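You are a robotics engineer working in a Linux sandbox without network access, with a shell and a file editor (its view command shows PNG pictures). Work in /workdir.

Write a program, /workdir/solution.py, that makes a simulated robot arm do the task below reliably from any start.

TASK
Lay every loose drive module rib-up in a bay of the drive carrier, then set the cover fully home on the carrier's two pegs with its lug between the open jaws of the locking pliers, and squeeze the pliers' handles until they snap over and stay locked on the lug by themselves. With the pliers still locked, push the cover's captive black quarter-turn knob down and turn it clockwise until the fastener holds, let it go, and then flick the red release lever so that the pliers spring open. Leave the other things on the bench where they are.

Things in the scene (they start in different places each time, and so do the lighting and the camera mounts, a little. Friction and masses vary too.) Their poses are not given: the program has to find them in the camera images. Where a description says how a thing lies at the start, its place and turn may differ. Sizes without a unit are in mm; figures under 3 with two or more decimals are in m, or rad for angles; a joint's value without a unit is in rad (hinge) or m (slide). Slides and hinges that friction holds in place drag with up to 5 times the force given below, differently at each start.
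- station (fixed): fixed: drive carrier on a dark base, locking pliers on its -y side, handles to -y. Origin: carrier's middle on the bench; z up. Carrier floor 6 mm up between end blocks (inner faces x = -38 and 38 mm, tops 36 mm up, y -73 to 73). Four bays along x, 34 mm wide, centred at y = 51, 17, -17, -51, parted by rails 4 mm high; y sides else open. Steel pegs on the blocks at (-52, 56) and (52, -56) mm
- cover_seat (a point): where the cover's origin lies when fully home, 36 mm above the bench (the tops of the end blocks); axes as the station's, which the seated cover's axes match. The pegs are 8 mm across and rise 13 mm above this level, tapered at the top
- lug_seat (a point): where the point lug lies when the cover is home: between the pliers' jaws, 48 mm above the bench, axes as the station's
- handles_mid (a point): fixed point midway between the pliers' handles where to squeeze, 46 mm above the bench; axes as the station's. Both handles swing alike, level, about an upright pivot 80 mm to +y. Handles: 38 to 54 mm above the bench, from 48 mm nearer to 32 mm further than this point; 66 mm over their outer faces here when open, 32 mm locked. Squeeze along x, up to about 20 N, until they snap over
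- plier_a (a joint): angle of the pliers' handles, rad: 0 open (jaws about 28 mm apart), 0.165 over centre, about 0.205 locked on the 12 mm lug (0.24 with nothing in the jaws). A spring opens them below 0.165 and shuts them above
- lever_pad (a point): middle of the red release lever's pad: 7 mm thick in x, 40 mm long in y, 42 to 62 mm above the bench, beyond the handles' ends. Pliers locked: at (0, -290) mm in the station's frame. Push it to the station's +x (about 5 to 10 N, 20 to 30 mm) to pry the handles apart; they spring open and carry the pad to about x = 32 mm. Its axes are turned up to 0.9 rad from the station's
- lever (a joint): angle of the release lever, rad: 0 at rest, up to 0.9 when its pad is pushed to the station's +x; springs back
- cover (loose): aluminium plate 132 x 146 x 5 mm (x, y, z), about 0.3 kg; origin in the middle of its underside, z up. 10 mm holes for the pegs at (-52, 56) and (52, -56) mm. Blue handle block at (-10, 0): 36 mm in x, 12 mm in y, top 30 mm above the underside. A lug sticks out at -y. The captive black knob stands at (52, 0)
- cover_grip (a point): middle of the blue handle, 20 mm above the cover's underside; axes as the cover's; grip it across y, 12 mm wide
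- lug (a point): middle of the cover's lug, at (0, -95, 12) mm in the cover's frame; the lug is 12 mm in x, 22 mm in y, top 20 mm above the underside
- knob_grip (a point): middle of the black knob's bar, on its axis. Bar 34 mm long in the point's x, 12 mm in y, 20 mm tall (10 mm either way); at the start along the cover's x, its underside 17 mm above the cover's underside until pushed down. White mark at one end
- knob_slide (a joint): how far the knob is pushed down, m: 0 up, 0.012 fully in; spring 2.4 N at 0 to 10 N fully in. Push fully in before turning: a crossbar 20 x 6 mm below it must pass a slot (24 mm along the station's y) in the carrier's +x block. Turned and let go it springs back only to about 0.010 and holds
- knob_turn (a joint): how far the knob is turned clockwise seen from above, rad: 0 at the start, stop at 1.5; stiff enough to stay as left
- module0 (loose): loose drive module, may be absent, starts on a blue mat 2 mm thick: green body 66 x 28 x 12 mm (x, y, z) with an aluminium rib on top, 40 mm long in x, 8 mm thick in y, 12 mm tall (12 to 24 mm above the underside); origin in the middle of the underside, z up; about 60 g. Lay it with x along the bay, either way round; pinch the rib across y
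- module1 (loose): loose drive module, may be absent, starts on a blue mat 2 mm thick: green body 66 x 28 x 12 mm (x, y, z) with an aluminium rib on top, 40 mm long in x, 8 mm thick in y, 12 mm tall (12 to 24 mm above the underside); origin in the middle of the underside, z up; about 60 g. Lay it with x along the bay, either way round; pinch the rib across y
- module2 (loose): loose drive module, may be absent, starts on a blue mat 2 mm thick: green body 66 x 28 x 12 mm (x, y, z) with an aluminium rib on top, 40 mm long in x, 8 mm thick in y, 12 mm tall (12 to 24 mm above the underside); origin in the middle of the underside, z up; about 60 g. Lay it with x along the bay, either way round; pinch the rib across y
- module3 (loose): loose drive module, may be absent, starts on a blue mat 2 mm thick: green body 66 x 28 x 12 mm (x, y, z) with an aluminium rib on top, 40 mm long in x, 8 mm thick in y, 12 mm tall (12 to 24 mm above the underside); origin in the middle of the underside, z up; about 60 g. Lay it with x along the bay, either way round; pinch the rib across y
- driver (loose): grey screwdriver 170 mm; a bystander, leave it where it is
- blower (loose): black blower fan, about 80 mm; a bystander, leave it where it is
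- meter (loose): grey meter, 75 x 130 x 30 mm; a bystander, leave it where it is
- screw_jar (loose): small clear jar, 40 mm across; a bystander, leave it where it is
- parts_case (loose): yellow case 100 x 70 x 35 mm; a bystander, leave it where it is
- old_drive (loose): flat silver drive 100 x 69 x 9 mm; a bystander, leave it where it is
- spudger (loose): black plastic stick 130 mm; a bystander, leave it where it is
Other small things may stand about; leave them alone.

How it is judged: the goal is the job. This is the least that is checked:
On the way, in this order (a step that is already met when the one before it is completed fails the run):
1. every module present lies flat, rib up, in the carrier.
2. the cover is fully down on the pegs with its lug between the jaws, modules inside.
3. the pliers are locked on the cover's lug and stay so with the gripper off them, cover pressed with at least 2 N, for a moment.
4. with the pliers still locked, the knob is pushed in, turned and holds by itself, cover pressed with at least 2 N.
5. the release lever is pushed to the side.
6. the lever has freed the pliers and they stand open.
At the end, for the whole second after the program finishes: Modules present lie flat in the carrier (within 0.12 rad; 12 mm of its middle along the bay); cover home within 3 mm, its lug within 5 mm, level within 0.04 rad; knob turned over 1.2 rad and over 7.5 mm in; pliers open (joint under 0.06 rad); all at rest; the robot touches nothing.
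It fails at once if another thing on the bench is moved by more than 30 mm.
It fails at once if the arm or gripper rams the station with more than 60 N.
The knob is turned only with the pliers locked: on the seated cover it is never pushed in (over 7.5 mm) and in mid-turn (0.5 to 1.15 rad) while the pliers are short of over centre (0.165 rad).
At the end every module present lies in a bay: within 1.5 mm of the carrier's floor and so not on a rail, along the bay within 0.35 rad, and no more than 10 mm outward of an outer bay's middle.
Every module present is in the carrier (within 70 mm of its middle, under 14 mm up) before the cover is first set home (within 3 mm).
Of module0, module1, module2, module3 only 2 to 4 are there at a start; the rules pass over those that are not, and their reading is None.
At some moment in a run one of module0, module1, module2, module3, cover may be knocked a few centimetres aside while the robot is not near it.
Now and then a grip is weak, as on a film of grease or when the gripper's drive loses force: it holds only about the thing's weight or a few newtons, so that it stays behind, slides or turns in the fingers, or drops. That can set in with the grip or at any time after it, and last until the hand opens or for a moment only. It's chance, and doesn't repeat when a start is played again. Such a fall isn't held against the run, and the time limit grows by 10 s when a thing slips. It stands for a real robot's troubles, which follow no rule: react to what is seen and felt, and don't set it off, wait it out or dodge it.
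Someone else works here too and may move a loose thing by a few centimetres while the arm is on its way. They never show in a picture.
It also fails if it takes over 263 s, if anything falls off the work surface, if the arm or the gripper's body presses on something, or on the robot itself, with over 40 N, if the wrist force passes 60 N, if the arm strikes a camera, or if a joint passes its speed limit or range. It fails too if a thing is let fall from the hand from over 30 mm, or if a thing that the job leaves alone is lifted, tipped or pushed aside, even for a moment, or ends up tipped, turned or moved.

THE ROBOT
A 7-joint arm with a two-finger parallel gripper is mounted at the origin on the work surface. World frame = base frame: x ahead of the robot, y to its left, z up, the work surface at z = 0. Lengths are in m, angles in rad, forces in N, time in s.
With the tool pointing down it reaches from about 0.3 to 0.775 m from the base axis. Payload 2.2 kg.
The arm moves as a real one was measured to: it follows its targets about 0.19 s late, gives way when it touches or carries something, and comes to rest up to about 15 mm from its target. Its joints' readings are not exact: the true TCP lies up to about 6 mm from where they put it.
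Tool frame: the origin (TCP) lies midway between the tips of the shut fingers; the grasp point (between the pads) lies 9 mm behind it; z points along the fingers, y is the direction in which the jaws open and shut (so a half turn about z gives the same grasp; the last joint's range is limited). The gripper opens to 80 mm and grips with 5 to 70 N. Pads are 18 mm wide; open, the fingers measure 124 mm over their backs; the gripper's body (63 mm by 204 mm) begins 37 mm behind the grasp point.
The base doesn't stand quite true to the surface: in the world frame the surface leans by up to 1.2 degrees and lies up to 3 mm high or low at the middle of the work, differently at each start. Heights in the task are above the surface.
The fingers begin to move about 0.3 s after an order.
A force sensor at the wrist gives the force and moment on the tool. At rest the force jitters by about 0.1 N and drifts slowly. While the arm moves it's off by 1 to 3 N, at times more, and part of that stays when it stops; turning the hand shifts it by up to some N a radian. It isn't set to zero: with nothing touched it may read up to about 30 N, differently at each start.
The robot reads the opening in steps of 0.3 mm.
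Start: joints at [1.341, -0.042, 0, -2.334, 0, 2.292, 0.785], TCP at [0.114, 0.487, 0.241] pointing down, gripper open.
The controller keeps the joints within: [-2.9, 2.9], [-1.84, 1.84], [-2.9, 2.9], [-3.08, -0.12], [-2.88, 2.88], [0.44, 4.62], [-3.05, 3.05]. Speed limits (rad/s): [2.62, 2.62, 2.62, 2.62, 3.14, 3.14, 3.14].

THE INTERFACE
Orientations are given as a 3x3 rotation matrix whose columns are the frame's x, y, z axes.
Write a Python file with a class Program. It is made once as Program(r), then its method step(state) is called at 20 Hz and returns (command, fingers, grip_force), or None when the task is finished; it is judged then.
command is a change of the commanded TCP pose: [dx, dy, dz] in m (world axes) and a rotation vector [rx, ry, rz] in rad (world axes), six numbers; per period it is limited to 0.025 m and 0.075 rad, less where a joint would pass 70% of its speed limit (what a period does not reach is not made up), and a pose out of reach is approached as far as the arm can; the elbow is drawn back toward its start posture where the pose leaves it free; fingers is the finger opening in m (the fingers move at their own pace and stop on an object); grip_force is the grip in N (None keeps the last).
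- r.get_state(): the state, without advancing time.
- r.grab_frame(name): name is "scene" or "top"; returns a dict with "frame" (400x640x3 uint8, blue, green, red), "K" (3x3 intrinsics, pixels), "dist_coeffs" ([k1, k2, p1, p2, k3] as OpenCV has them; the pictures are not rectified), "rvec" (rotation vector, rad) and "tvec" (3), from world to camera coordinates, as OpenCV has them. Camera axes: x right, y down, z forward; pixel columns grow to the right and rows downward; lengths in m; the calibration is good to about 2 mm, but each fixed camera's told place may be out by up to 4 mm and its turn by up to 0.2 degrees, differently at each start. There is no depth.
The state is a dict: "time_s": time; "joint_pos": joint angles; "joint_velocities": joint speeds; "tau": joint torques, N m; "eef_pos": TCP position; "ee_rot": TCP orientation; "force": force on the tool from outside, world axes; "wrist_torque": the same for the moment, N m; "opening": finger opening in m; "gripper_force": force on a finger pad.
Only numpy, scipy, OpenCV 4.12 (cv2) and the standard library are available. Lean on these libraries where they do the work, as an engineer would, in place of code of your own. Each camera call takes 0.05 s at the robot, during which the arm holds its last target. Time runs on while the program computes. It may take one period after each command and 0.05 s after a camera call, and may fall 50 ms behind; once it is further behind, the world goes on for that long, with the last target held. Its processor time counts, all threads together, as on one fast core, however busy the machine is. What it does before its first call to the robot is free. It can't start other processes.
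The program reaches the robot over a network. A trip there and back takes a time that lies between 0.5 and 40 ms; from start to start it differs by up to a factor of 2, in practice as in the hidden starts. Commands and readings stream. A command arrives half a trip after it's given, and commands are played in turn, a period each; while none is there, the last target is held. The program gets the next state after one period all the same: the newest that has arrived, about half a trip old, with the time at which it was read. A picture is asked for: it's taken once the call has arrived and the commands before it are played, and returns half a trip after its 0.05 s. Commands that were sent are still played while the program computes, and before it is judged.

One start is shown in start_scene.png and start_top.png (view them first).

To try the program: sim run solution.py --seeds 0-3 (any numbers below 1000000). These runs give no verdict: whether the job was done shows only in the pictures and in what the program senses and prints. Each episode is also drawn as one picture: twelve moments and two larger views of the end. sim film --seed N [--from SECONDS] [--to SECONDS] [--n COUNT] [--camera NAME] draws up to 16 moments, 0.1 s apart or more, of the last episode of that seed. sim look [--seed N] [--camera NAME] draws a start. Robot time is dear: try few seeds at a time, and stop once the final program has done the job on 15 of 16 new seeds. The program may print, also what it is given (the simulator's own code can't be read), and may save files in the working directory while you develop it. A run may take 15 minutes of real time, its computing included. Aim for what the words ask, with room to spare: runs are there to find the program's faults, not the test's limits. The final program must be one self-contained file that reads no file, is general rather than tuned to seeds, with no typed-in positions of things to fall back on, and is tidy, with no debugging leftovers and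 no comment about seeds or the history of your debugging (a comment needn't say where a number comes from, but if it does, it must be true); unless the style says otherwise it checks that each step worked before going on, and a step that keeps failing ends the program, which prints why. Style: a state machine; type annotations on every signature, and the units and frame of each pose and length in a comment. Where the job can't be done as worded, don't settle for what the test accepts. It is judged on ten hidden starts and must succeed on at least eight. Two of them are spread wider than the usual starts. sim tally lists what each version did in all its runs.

```bash
cd /workdir; ls -la; sim --help; sim run --help; sim film --help; sim look --help; nproc; python3 -c "import cv2,scipy,numpy;print(cv2.__version__,scipy.__version__,numpy.__version__)"; pip list 2>/dev/null
```

View /workdir/start_scene.png

View /workdir/start_top.png

```text
total 676
drwxr-xr-x  3 agent agent   4096 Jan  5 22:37 .
drwxr-xr-x 23 root  root    4096 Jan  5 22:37 ..
drwxr-xr-x  2 agent agent   4096 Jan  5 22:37 pics
-rw-r--r--  1 agent agent 351837 Jan  1  1970 start_scene.png
-rw-r--r--  1 agent agent 325237 Jan  1  1970 start_top.png
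usage: sim [-h] {run,look,film,tally} ...

positional arguments:
  {run,look,film,tally}

options:
  -h, --help            show this help message and exit
usage: sim run [-h] [--seeds SEEDS] [--film] program

positional arguments:
  program

options:
  -h, --help     show this help message and exit
  --seeds SEEDS
  --film
usage: sim film [-h] [--seed SEED] [--from START] [--to STOP] [--n N]
                [--camera CAMERA]

options:
  -h, --help       show this help message and exit
  --seed SEED
  --from START
  --to STOP
  --n N
  --camera CAMERA
usage: sim look [-h] [--seed SEED] [--camera CAMERA]

options:
  -h, --help       show this help message and exit
  --seed SEED
  --camera CAMERA
4
4.12.0 1.16.1 2.3.5
```

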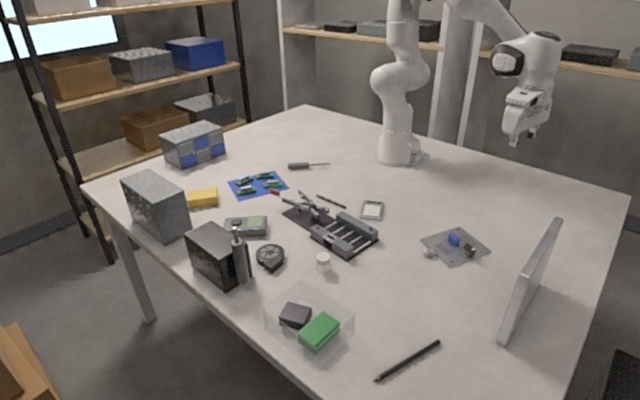

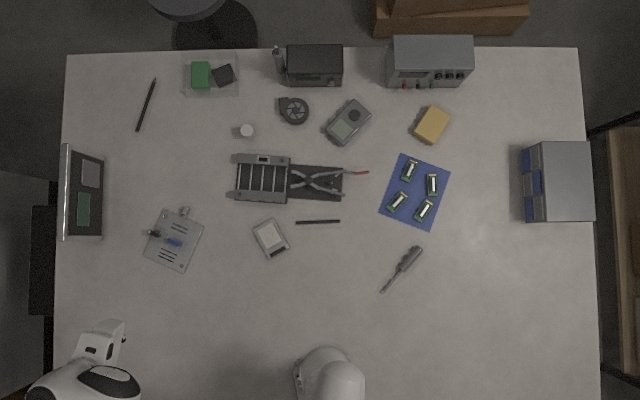

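```bash
cd /workdir; mkdir -p data dev; cat > dev/probe.py <<'E'
import numpy as np, pickle, os, time
class Program:
    def __init__(s,r):
        s.r=r
    def step(s,st):
        d={'st':st,'top':[s.r.grab_frame('top') for i in range(6)],'scene':[s.r.grab_frame('scene') for i in range(6)]}
        n=int(abs(d['top'][0]['tvec'][0])*1e7)
        pickle.dump(d,open(f'/workdir/data/p_{n}.pkl','wb'))
        print(n,st)
        for c in('top','scene'): print({k:v for k,v in d[c][0].items() if k!='frame'})
        return None
E
time sim run dev/probe.py --seeds 0-1; ls data pics; sim look --seed 2; sim tally
```

```text
seed 0: ran (2.24 s)
  peaks (forces smoothed over 0.04 s; joint_speed as a share of its limit): {'wrist_N': 0.03, 'joint_speed': 0.0}
  printed:
    13951 {'time_s': 0.0, 'joint_pos': array([ 1.34089861e+00, -4.22565326e-02,  1.02908772e-04, -2.33841612e+00,
           -2.63814399e-08,  2.29247237e+00,  7.85402974e-01]), 'joint_velocities': array([-0.00105212, -0.00028202, -0.00087499,  0.00010433,  0.00043295,
            0.00149795,  0.00018766]), 'tau': array([ -0.1066189 , -27.23326612,  -0.11269509,  21.16566312,
             0.4646866 ,   2.42899117,   0.04887673]), 'eef_pos': array([0.1135091 , 0.48523114, 0.23966298]), 'ee_rot': array([[ 2.27782079e-01,  9.73711778e-01, -8.35612536e-04],
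           [ 9.73705155e-01, -2.27783612e-01, -3.59128011e-03],
           [-3.68721058e-03,  4.38901666e-06, -9.99993202e-01]]), 'force': array([  5.40970144,  10.53150534, -17.6488226 ]), 'wrist_torque': array([ 0.28024224, -0.33863281, -0.11788187]), 'gripper_force': 0.0, 'opening': 0.08051799999999999}
    {'K': array([[422.50304322,   0.        , 315.10134468],
           [  0.        , 422.50304322, 192.29412902],
           [  0.        ,   0.        ,   1.        ]]), 'dist_coeffs': array([-0.06621446,  0.        ,  0.        ,  0.        ,  0.        ]), 'rvec': array([ 2.1681521 , -2.18184812,  0.08075704]), 'tvec': array([-0.00139511,  0.4923204 ,  1.16365935])}
    {'K': array([[380.88036165,   0.        , 320.03058784],
           [  0.        , 380.88036165, 196.64682689],
           [  0.        ,   0.        ,   1.        ]]), 'dist_coeffs': array([-0.06208842,  0.        ,  0.        ,  0.        ,  0.        ]), 'rvec': array([ 0.94835225,  2.28036216, -1.22578889]), 'tvec': array([ 0.32344578, -0.13965644,  1.54756168])}
seed 1: ran (2.36 s)
  peaks (forces smoothed over 0.04 s; joint_speed as a share of its limit): {'wrist_N': 0.03, 'joint_speed': 0.0}
  printed:
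    179943 {'time_s': 0.0, 'joint_pos': array([ 1.34090017e+00, -4.22419845e-02,  1.00300718e-04, -2.33840439e+00,
            3.34731971e-07,  2.29247026e+00,  7.85399257e-01]), 'joint_velocities': array([-9.12220738e-04,  6.63602242e-05,  1.09886633e-03,  1.14976735e-03,
            6.13067804e-04,  5.88954233e-04,  4.57862199e-04]), 'tau': array([ -0.4705421 , -26.85310429,  -0.47334116,  21.36788795,
             0.50349202,   2.46817346,   0.04808459]), 'eef_pos': array([0.11351025, 0.48523397, 0.23966058]), 'ee_rot': array([[ 2.27779711e-01,  9.73712330e-01, -8.37111584e-04],
           [ 9.73705690e-01, -2.27781249e-01, -3.59599103e-03],
           [-3.69213913e-03,  3.99348480e-06, -9.99993184e-01]]), 'force': array([ 1.60535272, -9.94440901, -4.54840867]), 'wrist_torque': array([-0.11526875,  0.0207138 , -0.10060631]), 'gripper_force': 0.0, 'opening': 0.08051799999999999}
    {'K': array([[422.50304322,   0.        , 315.10134468],
           [  0.        , 422.50304322, 192.29412902],
           [  0.        ,   0.        ,   1.        ]]), 'dist_coeffs': array([-0.06621446,  0.        ,  0.        ,  0.        ,  0.        ]), 'rvec': array([ 2.16088849, -2.20496433,  0.08424376]), 'tvec': array([0.0179943 , 0.49067459, 1.18794191])}
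    {'K': array([[380.88036165,   0.        , 320.03058784],
           [  0.        , 380.88036165, 196.64682689],
           [  0.        ,   0.        ,   1.        ]]), 'dist_coeffs': array([-0.06208842,  0.        ,  0.        ,  0.        ,  0.        ]), 'rvec': array([ 0.95854855,  2.23453308, -1.24878702]), 'tvec': array([ 0.30918326, -0.14244842,  1.52715355])}
2 run
data:
p_13951.pkl
p_179943.pkl

pics:
picture: /workdir/pics/look_1.png
version 1, dev/probe.py: 2 runs, on seeds 0-1; peak wrist force 0 N, highest fall 0 mm, largest shift of a thing to be left alone 0 mm
The program as it stands hasn't run.

real	0m5.463s
user	0m0.025s
sys	0m0.004s
```

```bash
cd /workdir; sed -i '/for c in(/d; s/print(n,st)/print(n)/' dev/probe.py; sim run dev/probe.py --seeds 2-11 | grep -v peaks | tr '\n' ' '; ls data pics
```

View /workdir/pics/look_1.png

```text
seed 2: ran (2.32 s)   printed:     114629 seed 3: ran (2.38 s)   printed:     123517 seed 4: ran (2.27 s)   printed:     88261 seed 5: ran (2.38 s)   printed:     58802 seed 6: ran (2.38 s)   printed:     120247 seed 7: ran (2.36 s)   printed:     63189 seed 8: ran (2.33 s)   printed:     226061 seed 9: ran (2.32 s)   printed:     151985 seed 10: ran (2.24 s)   printed:     199638 seed 11: ran (2.38 s)   printed:     210082 10 run data:
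p_114629.pkl
p_120247.pkl
p_123517.pkl
p_13951.pkl
p_151985.pkl
p_179943.pkl
p_199638.pkl
p_210082.pkl
p_226061.pkl
p_58802.pkl
p_63189.pkl
p_88261.pkl

pics:
look_1.png
```

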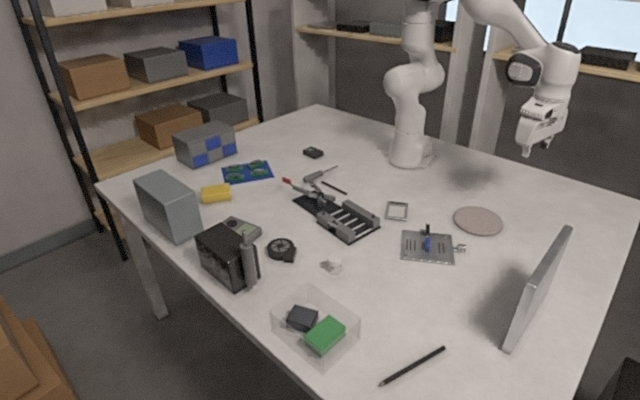

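```bash
cd /workdir/data; i=0; for n in 13951 179943 114629 123517 88261 58802 120247 63189 226061 151985 199638 210082; do mv p_$n.pkl s$i.pkl; i=$((i+1)); done; cd ..
cat > dev/u.py <<'E'
import numpy as np, cv2, pickle
def load(i): return pickle.load(open(f'/workdir/data/s{i}.pkl','rb'))
def avg(d,c): return np.mean([f['frame'] for f in d[c]],0).astype(np.float32)
def proj(f,P): return cv2.projectPoints(np.asarray(P,float).reshape(-1,3),f['rvec'],f['tvec'],f['K'],f['dist_coeffs'])[0].reshape(-1,2)
def tile(ims,n):
    while len(ims)%n: ims=ims+[ims[0]*0]
    return np.vstack([np.hstack(ims[i:i+n]) for i in range(0,len(ims),n)])
E
cd dev; python3 -c "
from u import *
cv2.imwrite('../pics/a.png',tile([avg(load(i),'top')[40:340,60:580] for i in range(12)],3))
d=load(0)
t=avg(d,'top');s=avg(d,'scene')
print(np.std([f['frame'] for f in d['top']],0).mean())
z=lambda a,k:cv2.resize(a,None,fx=k,fy=k,interpolation=cv2.INTER_CUBIC)
cv2.imwrite('../pics/b.png',np.vstack([z(t[140:280,135:455],5),z(s[160:280,200:520],5)])*1.3)
for c in('top','scene'):
  f=d[c][0];R=cv2.Rodrigues(f['rvec'])[0];print(-R.T@f['tvec'])
"
```

View /workdir/pics/a.png

View /workdir/pics/b.png

```text
1.7745835196022715
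[ 0.39435179 -0.01433216  1.20031899]
[1.21540909 0.7203055  0.72319361]
[ WARN:0@0.342] global loadsave.cpp:1063 imwrite_ Unsupported depth image for selected encoder is fallbacked to CV_8U.
```

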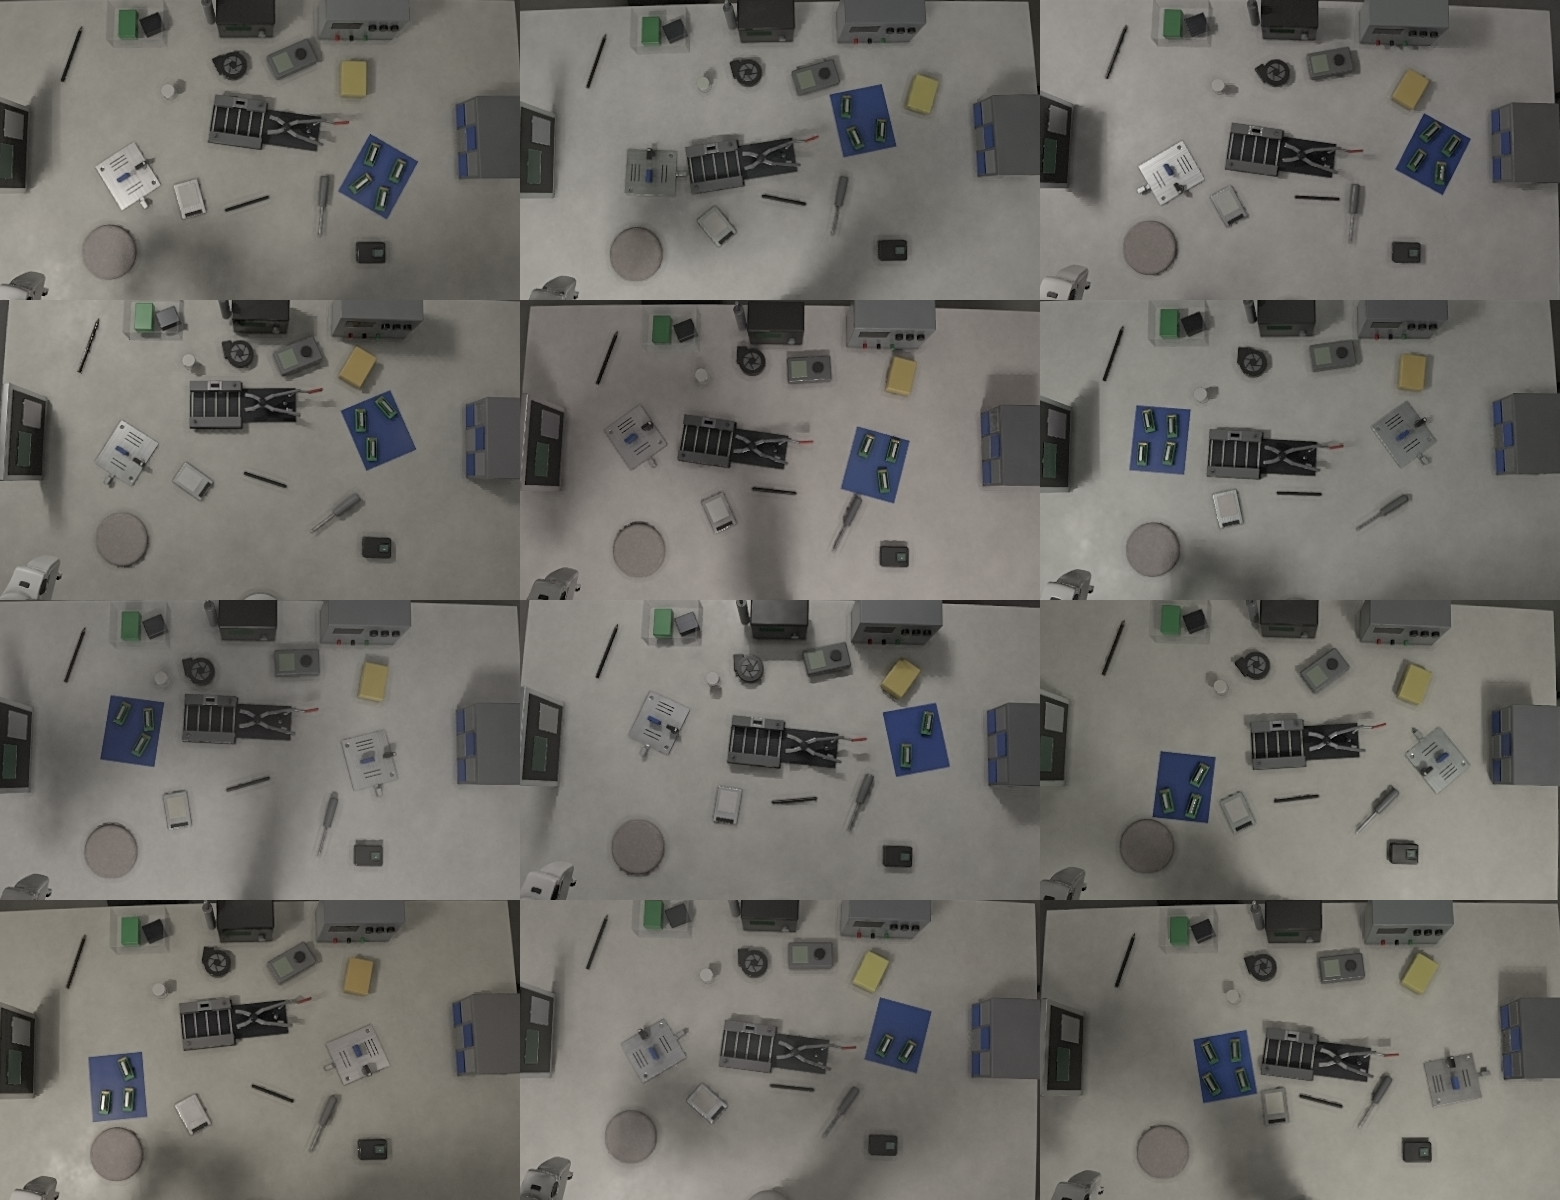

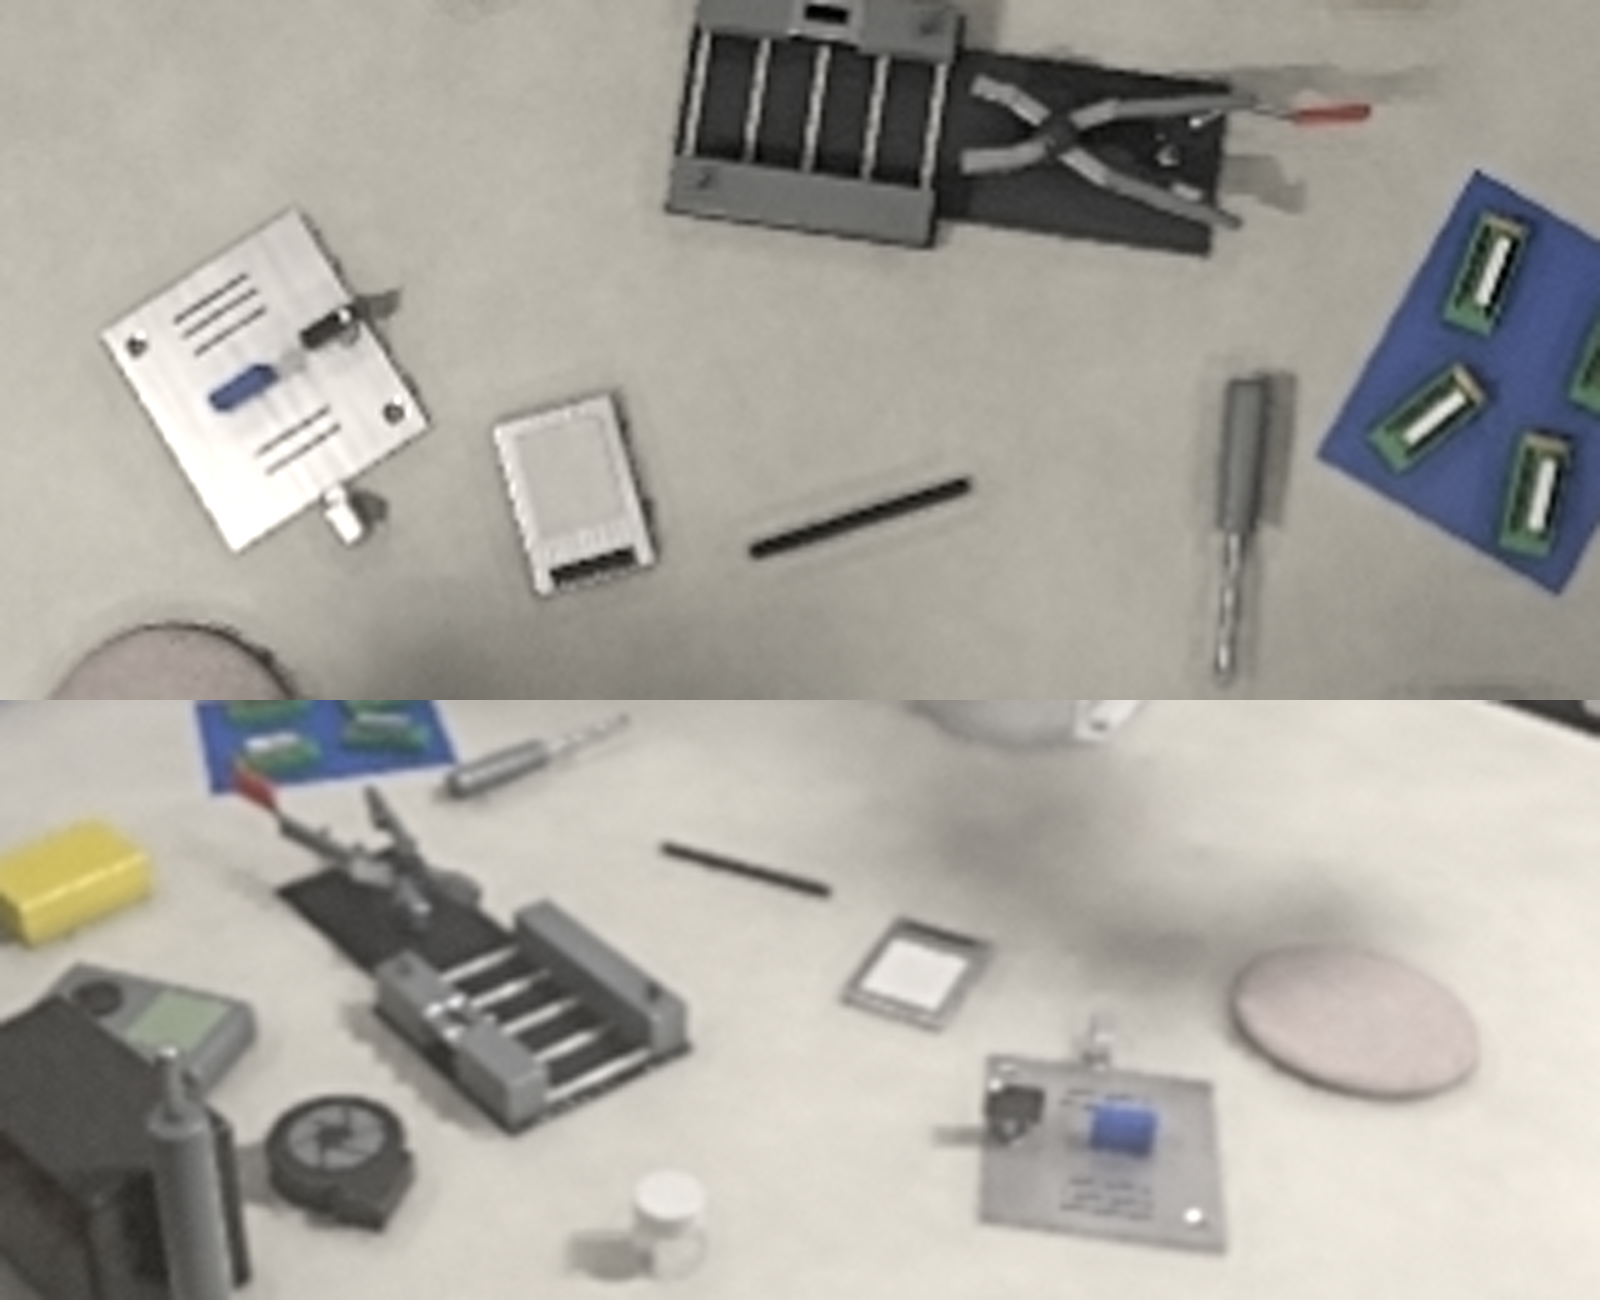

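```bash
cd /workdir/dev; cat > rect.py <<'E'
from u import *
def rect(f,img,pose,z,xr,yr,res):
    xs=np.arange(xr[1],xr[0],-res);ys=np.arange(yr[1],yr[0],-res)
    X,Y=np.meshgrid(xs,ys,indexing='ij');c,s=np.cos(pose[2]),np.sin(pose[2])
    P=np.stack([pose[0]+c*X-s*Y,pose[1]+s*X+c*Y,X*0+z],-1).reshape(-1,3)
    R=cv2.Rodrigues(f['rvec'])[0];Q=P@R.T+f['tvec'];n=Q[:,:2]/Q[:,2:];n*=1+f['dist_coeffs'][0]*(n**2).sum(1,keepdims=True)
    uv=(n*f['K'][0,0]+f['K'][:2,2]).reshape(*X.shape,2).astype(np.float32)
    return cv2.remap(img,uv,None,cv2.INTER_CUBIC)
def back(f,uv,z):
    n=cv2.undistortPoints(np.array(uv,float).reshape(1,1,2),f['K'],f['dist_coeffs'])[0,0];R=cv2.Rodrigues(f['rvec'])[0];C=-R.T@f['tvec'];d=R.T@[*n,1];return C+d*(z-C[2])/d[2]
E
cat > sr.py <<'E'
from rect import *
from scipy.optimize import minimize
D=[load(i) for i in range(12)];I=[avg(d,'top') for d in D];F=[d['top'][0] for d in D]
def m(i,u,v): return (u-520*(i%3)+60,v-300*(i//3)+40)
st=[(238,121,320,133),(715,165,796,154),(1255,150,1337,160),(216,405,298,406),(706,441,786,452),(1234,454,1315,458),(210,719,291,723),(756,742,838,750),(1278,744,1359,738),(207,1024,287,1017),(748,1045,828,1056),(1290,1053,1369,1063)]
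cv=[(124,177,141,166),(650,176,651,154),(1168,169,1177,187),(122,451,139,464),(630,438,646,427),(1403,436,1422,449),(369,762,390,758),(654,720,673,729),(1441,757,1425,769),(359,1050,367,1071),(654,1053,642,1034),(1455,1082,1451,1060)]
def init(l,z,off,sg):
    o=[]
    for i,(a,b,c,d) in enumerate(l):
        p=back(F[i],m(i,a,b),z);q=back(F[i],m(i,c,d),z);y=np.arctan2(*(q-p)[1::-1])+sg
        o.append(np.array([p[0]+off*np.cos(y),p[1]+off*np.sin(y),y]))
    return o
def hp(a):
    g=np.log(a.mean(2)+15);g=cv2.GaussianBlur(g,(0,0),.7)-cv2.GaussianBlur(g,(0,0),5);return g/np.linalg.norm(g)
def align(P,z,xr,yr):
    for it in range(3):
        T=np.mean([hp(rect(F[i],I[i],P[i],z,xr,yr,.002)) for i in range(12)],0)
        for i in range(12):
            sc=np.array([.002,.002,.03])
            r=minimize(lambda p:-(hp(rect(F[i],I[i],P[i]+p*sc,z,xr,yr,.002))*T).sum(),np.zeros(3),method='Nelder-Mead',options=dict(initial_simplex=np.vstack([np.zeros(3),np.eye(3)]),xatol=.03,fatol=1))
            P[i]=P[i]+r.x*sc
    return P
def show(P,z,xr,yr,res,name):
    A=np.mean([rect(F[i],I[i],P[i],z,xr,yr,res) for i in range(12)],0);A=(255*(A.clip(0)/190)**.8).clip(0,255).astype(np.uint8)
    for y in range(-400,400,10):
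        u=int((yr[1]-y/1e3)/res);cv2.line(A,(u,0),(u,8),(0,0,255));
        if y%20==0:cv2.putText(A,str(y),(u-12,22),0,.4,(0,0,255))
        v=int((xr[1]-y/1e3)/res);cv2.line(A,(0,v),(8,v),(0,0,255));cv2.putText(A,str(y),(10,v+4),0,.4,(0,0,255))
    cv2.imwrite(name,A)
PS=align(init(st,.006,0,np.pi/2),.012,(-.09,.09),(-.3,.1));show(PS,.012,(-.09,.09),(-.33,.1),.00025,'../pics/a.png')
PC=align(init(cv,.03,.01,0),.005,(-.09,.09),(-.12,.09));show(PC,.005,(-.09,.09),(-.12,.09),.0002,'../pics/b.png')
pickle.dump((PS,PC),open('../data/init.pkl','wb'));print(np.round(PS,3),np.round(PC,3))
E
python3 sr.py
```

View /workdir/pics/a.png

View /workdir/pics/b.png

```text
[[ 0.584  0.044 -0.153]
 [ 0.459  0.182  0.115]
 [ 0.5    0.112 -0.106]
 [ 0.608  0.141  0.008]
 [ 0.528  0.218 -0.125]
 [ 0.479  0.174 -0.064]
 [ 0.591  0.125 -0.038]
 [ 0.517  0.076 -0.072]
 [ 0.512  0.039  0.1  ]
 [ 0.585  0.14   0.063]
 [ 0.487  0.071 -0.112]
 [ 0.489  0.033 -0.133]] [[ 0.429  0.356 -1.027]
 [ 0.443  0.367 -0.066]
 [ 0.427  0.355 -2.615]
 [ 0.459  0.4   -2.143]
 [ 0.538  0.426 -0.966]
 [ 0.517 -0.315 -2.182]
 [ 0.477 -0.339 -1.334]
 [ 0.565  0.362 -2.013]
 [ 0.479 -0.423  2.237]
 [ 0.482 -0.294 -2.783]
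 [ 0.469  0.348  0.525]
 [ 0.411 -0.442  0.147]]
/workdir/dev/sr.py:14: RuntimeWarning: invalid value encountered in log
  g=np.log(a.mean(2)+15);g=cv2.GaussianBlur(g,(0,0),.7)-cv2.GaussianBlur(g,(0,0),5);return g/np.linalg.norm(g)
```

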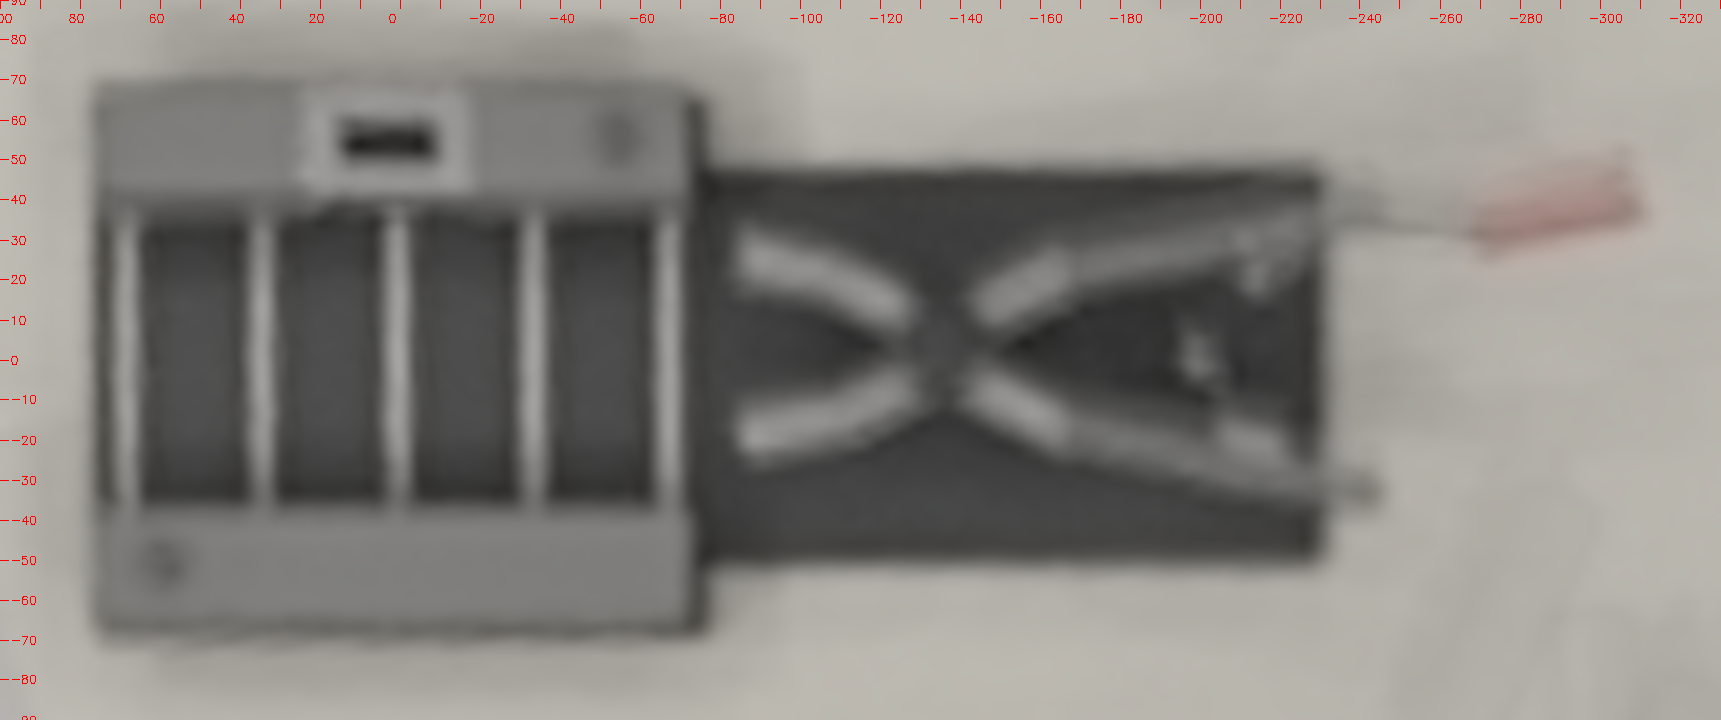

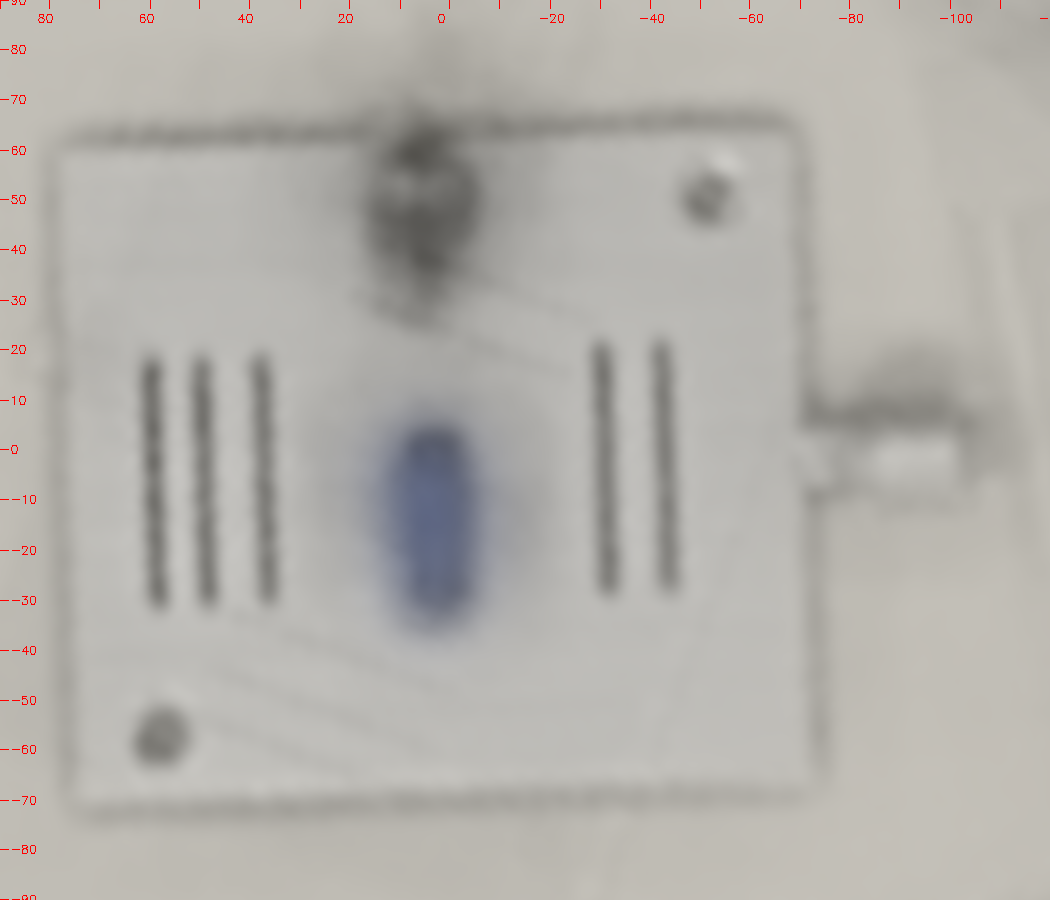

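```bash
cd /workdir/dev; cat > arm1.py <<'E'
import numpy as np, pickle
from scipy.spatial.transform import Rotation as Rot
def down(y): return Rot.from_euler('z',y).as_matrix()@np.diag([1,-1,-1.])
class Program:
    def __init__(s,r):
        s.r=r;s.g=None;s.log=[];s.pics=[];s.f=.08
    def go(s,p,R,T):
        n=int(T*20);p0=s.p.copy();R0=s.R.copy();w=Rot.from_matrix(R@R0.T).as_rotvec();a0=0
        for i in range(1,n+1):
            a=i/n
            if np.linalg.norm(p-p0)>.05:a=a*a*(3-2*a)
            d=(np.array(p)-p0)*(a-a0);s.p=s.p+d;s.R=Rot.from_rotvec(w*a).as_matrix()@R0
            yield np.r_[d,w*(a-a0)];a0=a
    def hold(s,T):
        for i in range(int(T*20)): yield np.zeros(6)
    def pic(s): s.pics.append((s.st,s.r.grab_frame('top'),s.r.grab_frame('scene')))
    def run(s):
        s.p=s.st['eef_pos'].copy();s.R=s.st['ee_rot'].copy();R=down(-.153)
        P=np.array([.584-.052,.044+.008,.09])
        yield from s.go(P+[0,0,.1],R,3);yield from s.hold(1);yield from s.go(P,R,1);yield from s.hold(2);s.pic();s.f=0
        for k in range(3):
            yield from s.go(P+np.eye(3)[k]*.03,R,2.5);yield from s.hold(.5);yield from s.go(P,R,2.5);yield from s.hold(.5)
        s.pic();f0=s.st['force'].copy()
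        for i in range(200):
            yield from s.go(s.p-[0,0,.001],R,.05)
            if s.st['force'][2]-f0[2]>15:break
        yield from s.hold(1);s.pic()
        yield from s.go(P,R,2);yield from s.hold(1)
        pickle.dump((s.log,s.pics),open('/workdir/data/arm1.pkl','wb'))
    def step(s,st):
        s.st=st;s.g=s.g or s.run();c=next(s.g,None)
        if c is None:return None
        s.log.append((st,s.p.copy(),s.R.copy()));return c,s.f,20
E
cd ..; sim run dev/arm1.py --seeds 0; cd dev; cat >> u.py <<'E'
def plot(t,panels,name,W=1600,H=210):
    ims=[]
    for lab,Y in panels:
        Y=np.asarray(Y,float).reshape(len(t),-1);im=np.full((H,W,3),255,np.uint8);lo,hi=Y.min(),Y.max()+1e-9
        fx=lambda a:50+(a-t[0])/(t[-1]-t[0])*(W-60);fy=lambda a:H-15-(a-lo)/(hi-lo)*(H-30)
        st=min([s*10.**e for e in range(-4,4) for s in(1,2,5) if (hi-lo)/(s*10.**e)<9])
        for v in np.arange(np.ceil(lo/st)*st,hi,st): cv2.line(im,(50,int(fy(v))),(W,int(fy(v))),(220,)*3);cv2.putText(im,f'{v:.3g}',(0,int(fy(v))+4),0,.4,(0,0,0))
        st=min(s for s in(.5,1,2,5,10,20) if (t[-1]-t[0])/s<32)
        for v in np.arange(np.ceil(t[0]/st)*st,t[-1],st): cv2.line(im,(int(fx(v)),0),(int(fx(v)),H),(220,)*3);cv2.putText(im,f'{v:g}',(int(fx(v)),H-2),0,.4,(0,0,0))
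        for k in range(Y.shape[1]): cv2.polylines(im,[np.int32(np.c_[fx(t),fy(Y[:,k])])],False,[(0,0,255),(0,160,0),(255,0,0),(0,0,0),(255,0,255),(0,180,180),(180,180,0)][k],1,cv2.LINE_AA)
        cv2.putText(im,lab,(60,12),0,.5,(0,0,0));ims.append(im)
    cv2.imwrite(name,np.vstack(ims))
E
python3 -c "
from u import *
from scipy.spatial.transform import Rotation as Rot
L,P=pickle.load(open('../data/arm1.pkl','rb'))
g=lambda k:np.array([l[0][k] for l in L]);t=g('time_s');c=np.array([l[1] for l in L]);p=g('eef_pos')
plot(t,[('pos,cmd',(np.c_[p,c]-np.tile(c[-1],2)).clip(-.07,.04)*1e3),('err',((p-c)*1e3).clip(-25,25)),('rot',[Rot.from_matrix(l[0]['ee_rot']@l[2].T).as_rotvec().clip(-.06,.06) for l in L]),('F',g('force')-g('force')[0]),('T',g('wrist_torque')-g('wrist_torque')[0]),('open',np.c_[g('opening')*1e3,g('gripper_force')])],'../pics/a.png')
z=lambda a,k:cv2.resize(a,None,fx=k,fy=k,interpolation=cv2.INTER_CUBIC)
cv2.imwrite('../pics/b.png',tile([z(p[1]['frame'][60:330,170:440],2) for p in P]+[z(p[2]['frame'][140:275,250:385],4) for p in P],3))
"
```

View /workdir/pics/a.png

View /workdir/pics/b.png

```text
seed 0: ran (33.59 s)
  peaks (forces smoothed over 0.04 s; joint_speed as a share of its limit): {'wrist_N': 7.76, 'joint_speed': 0.18}
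seed 0 drawn, picture: /workdir/pics/film_13_0.png
1 run
```

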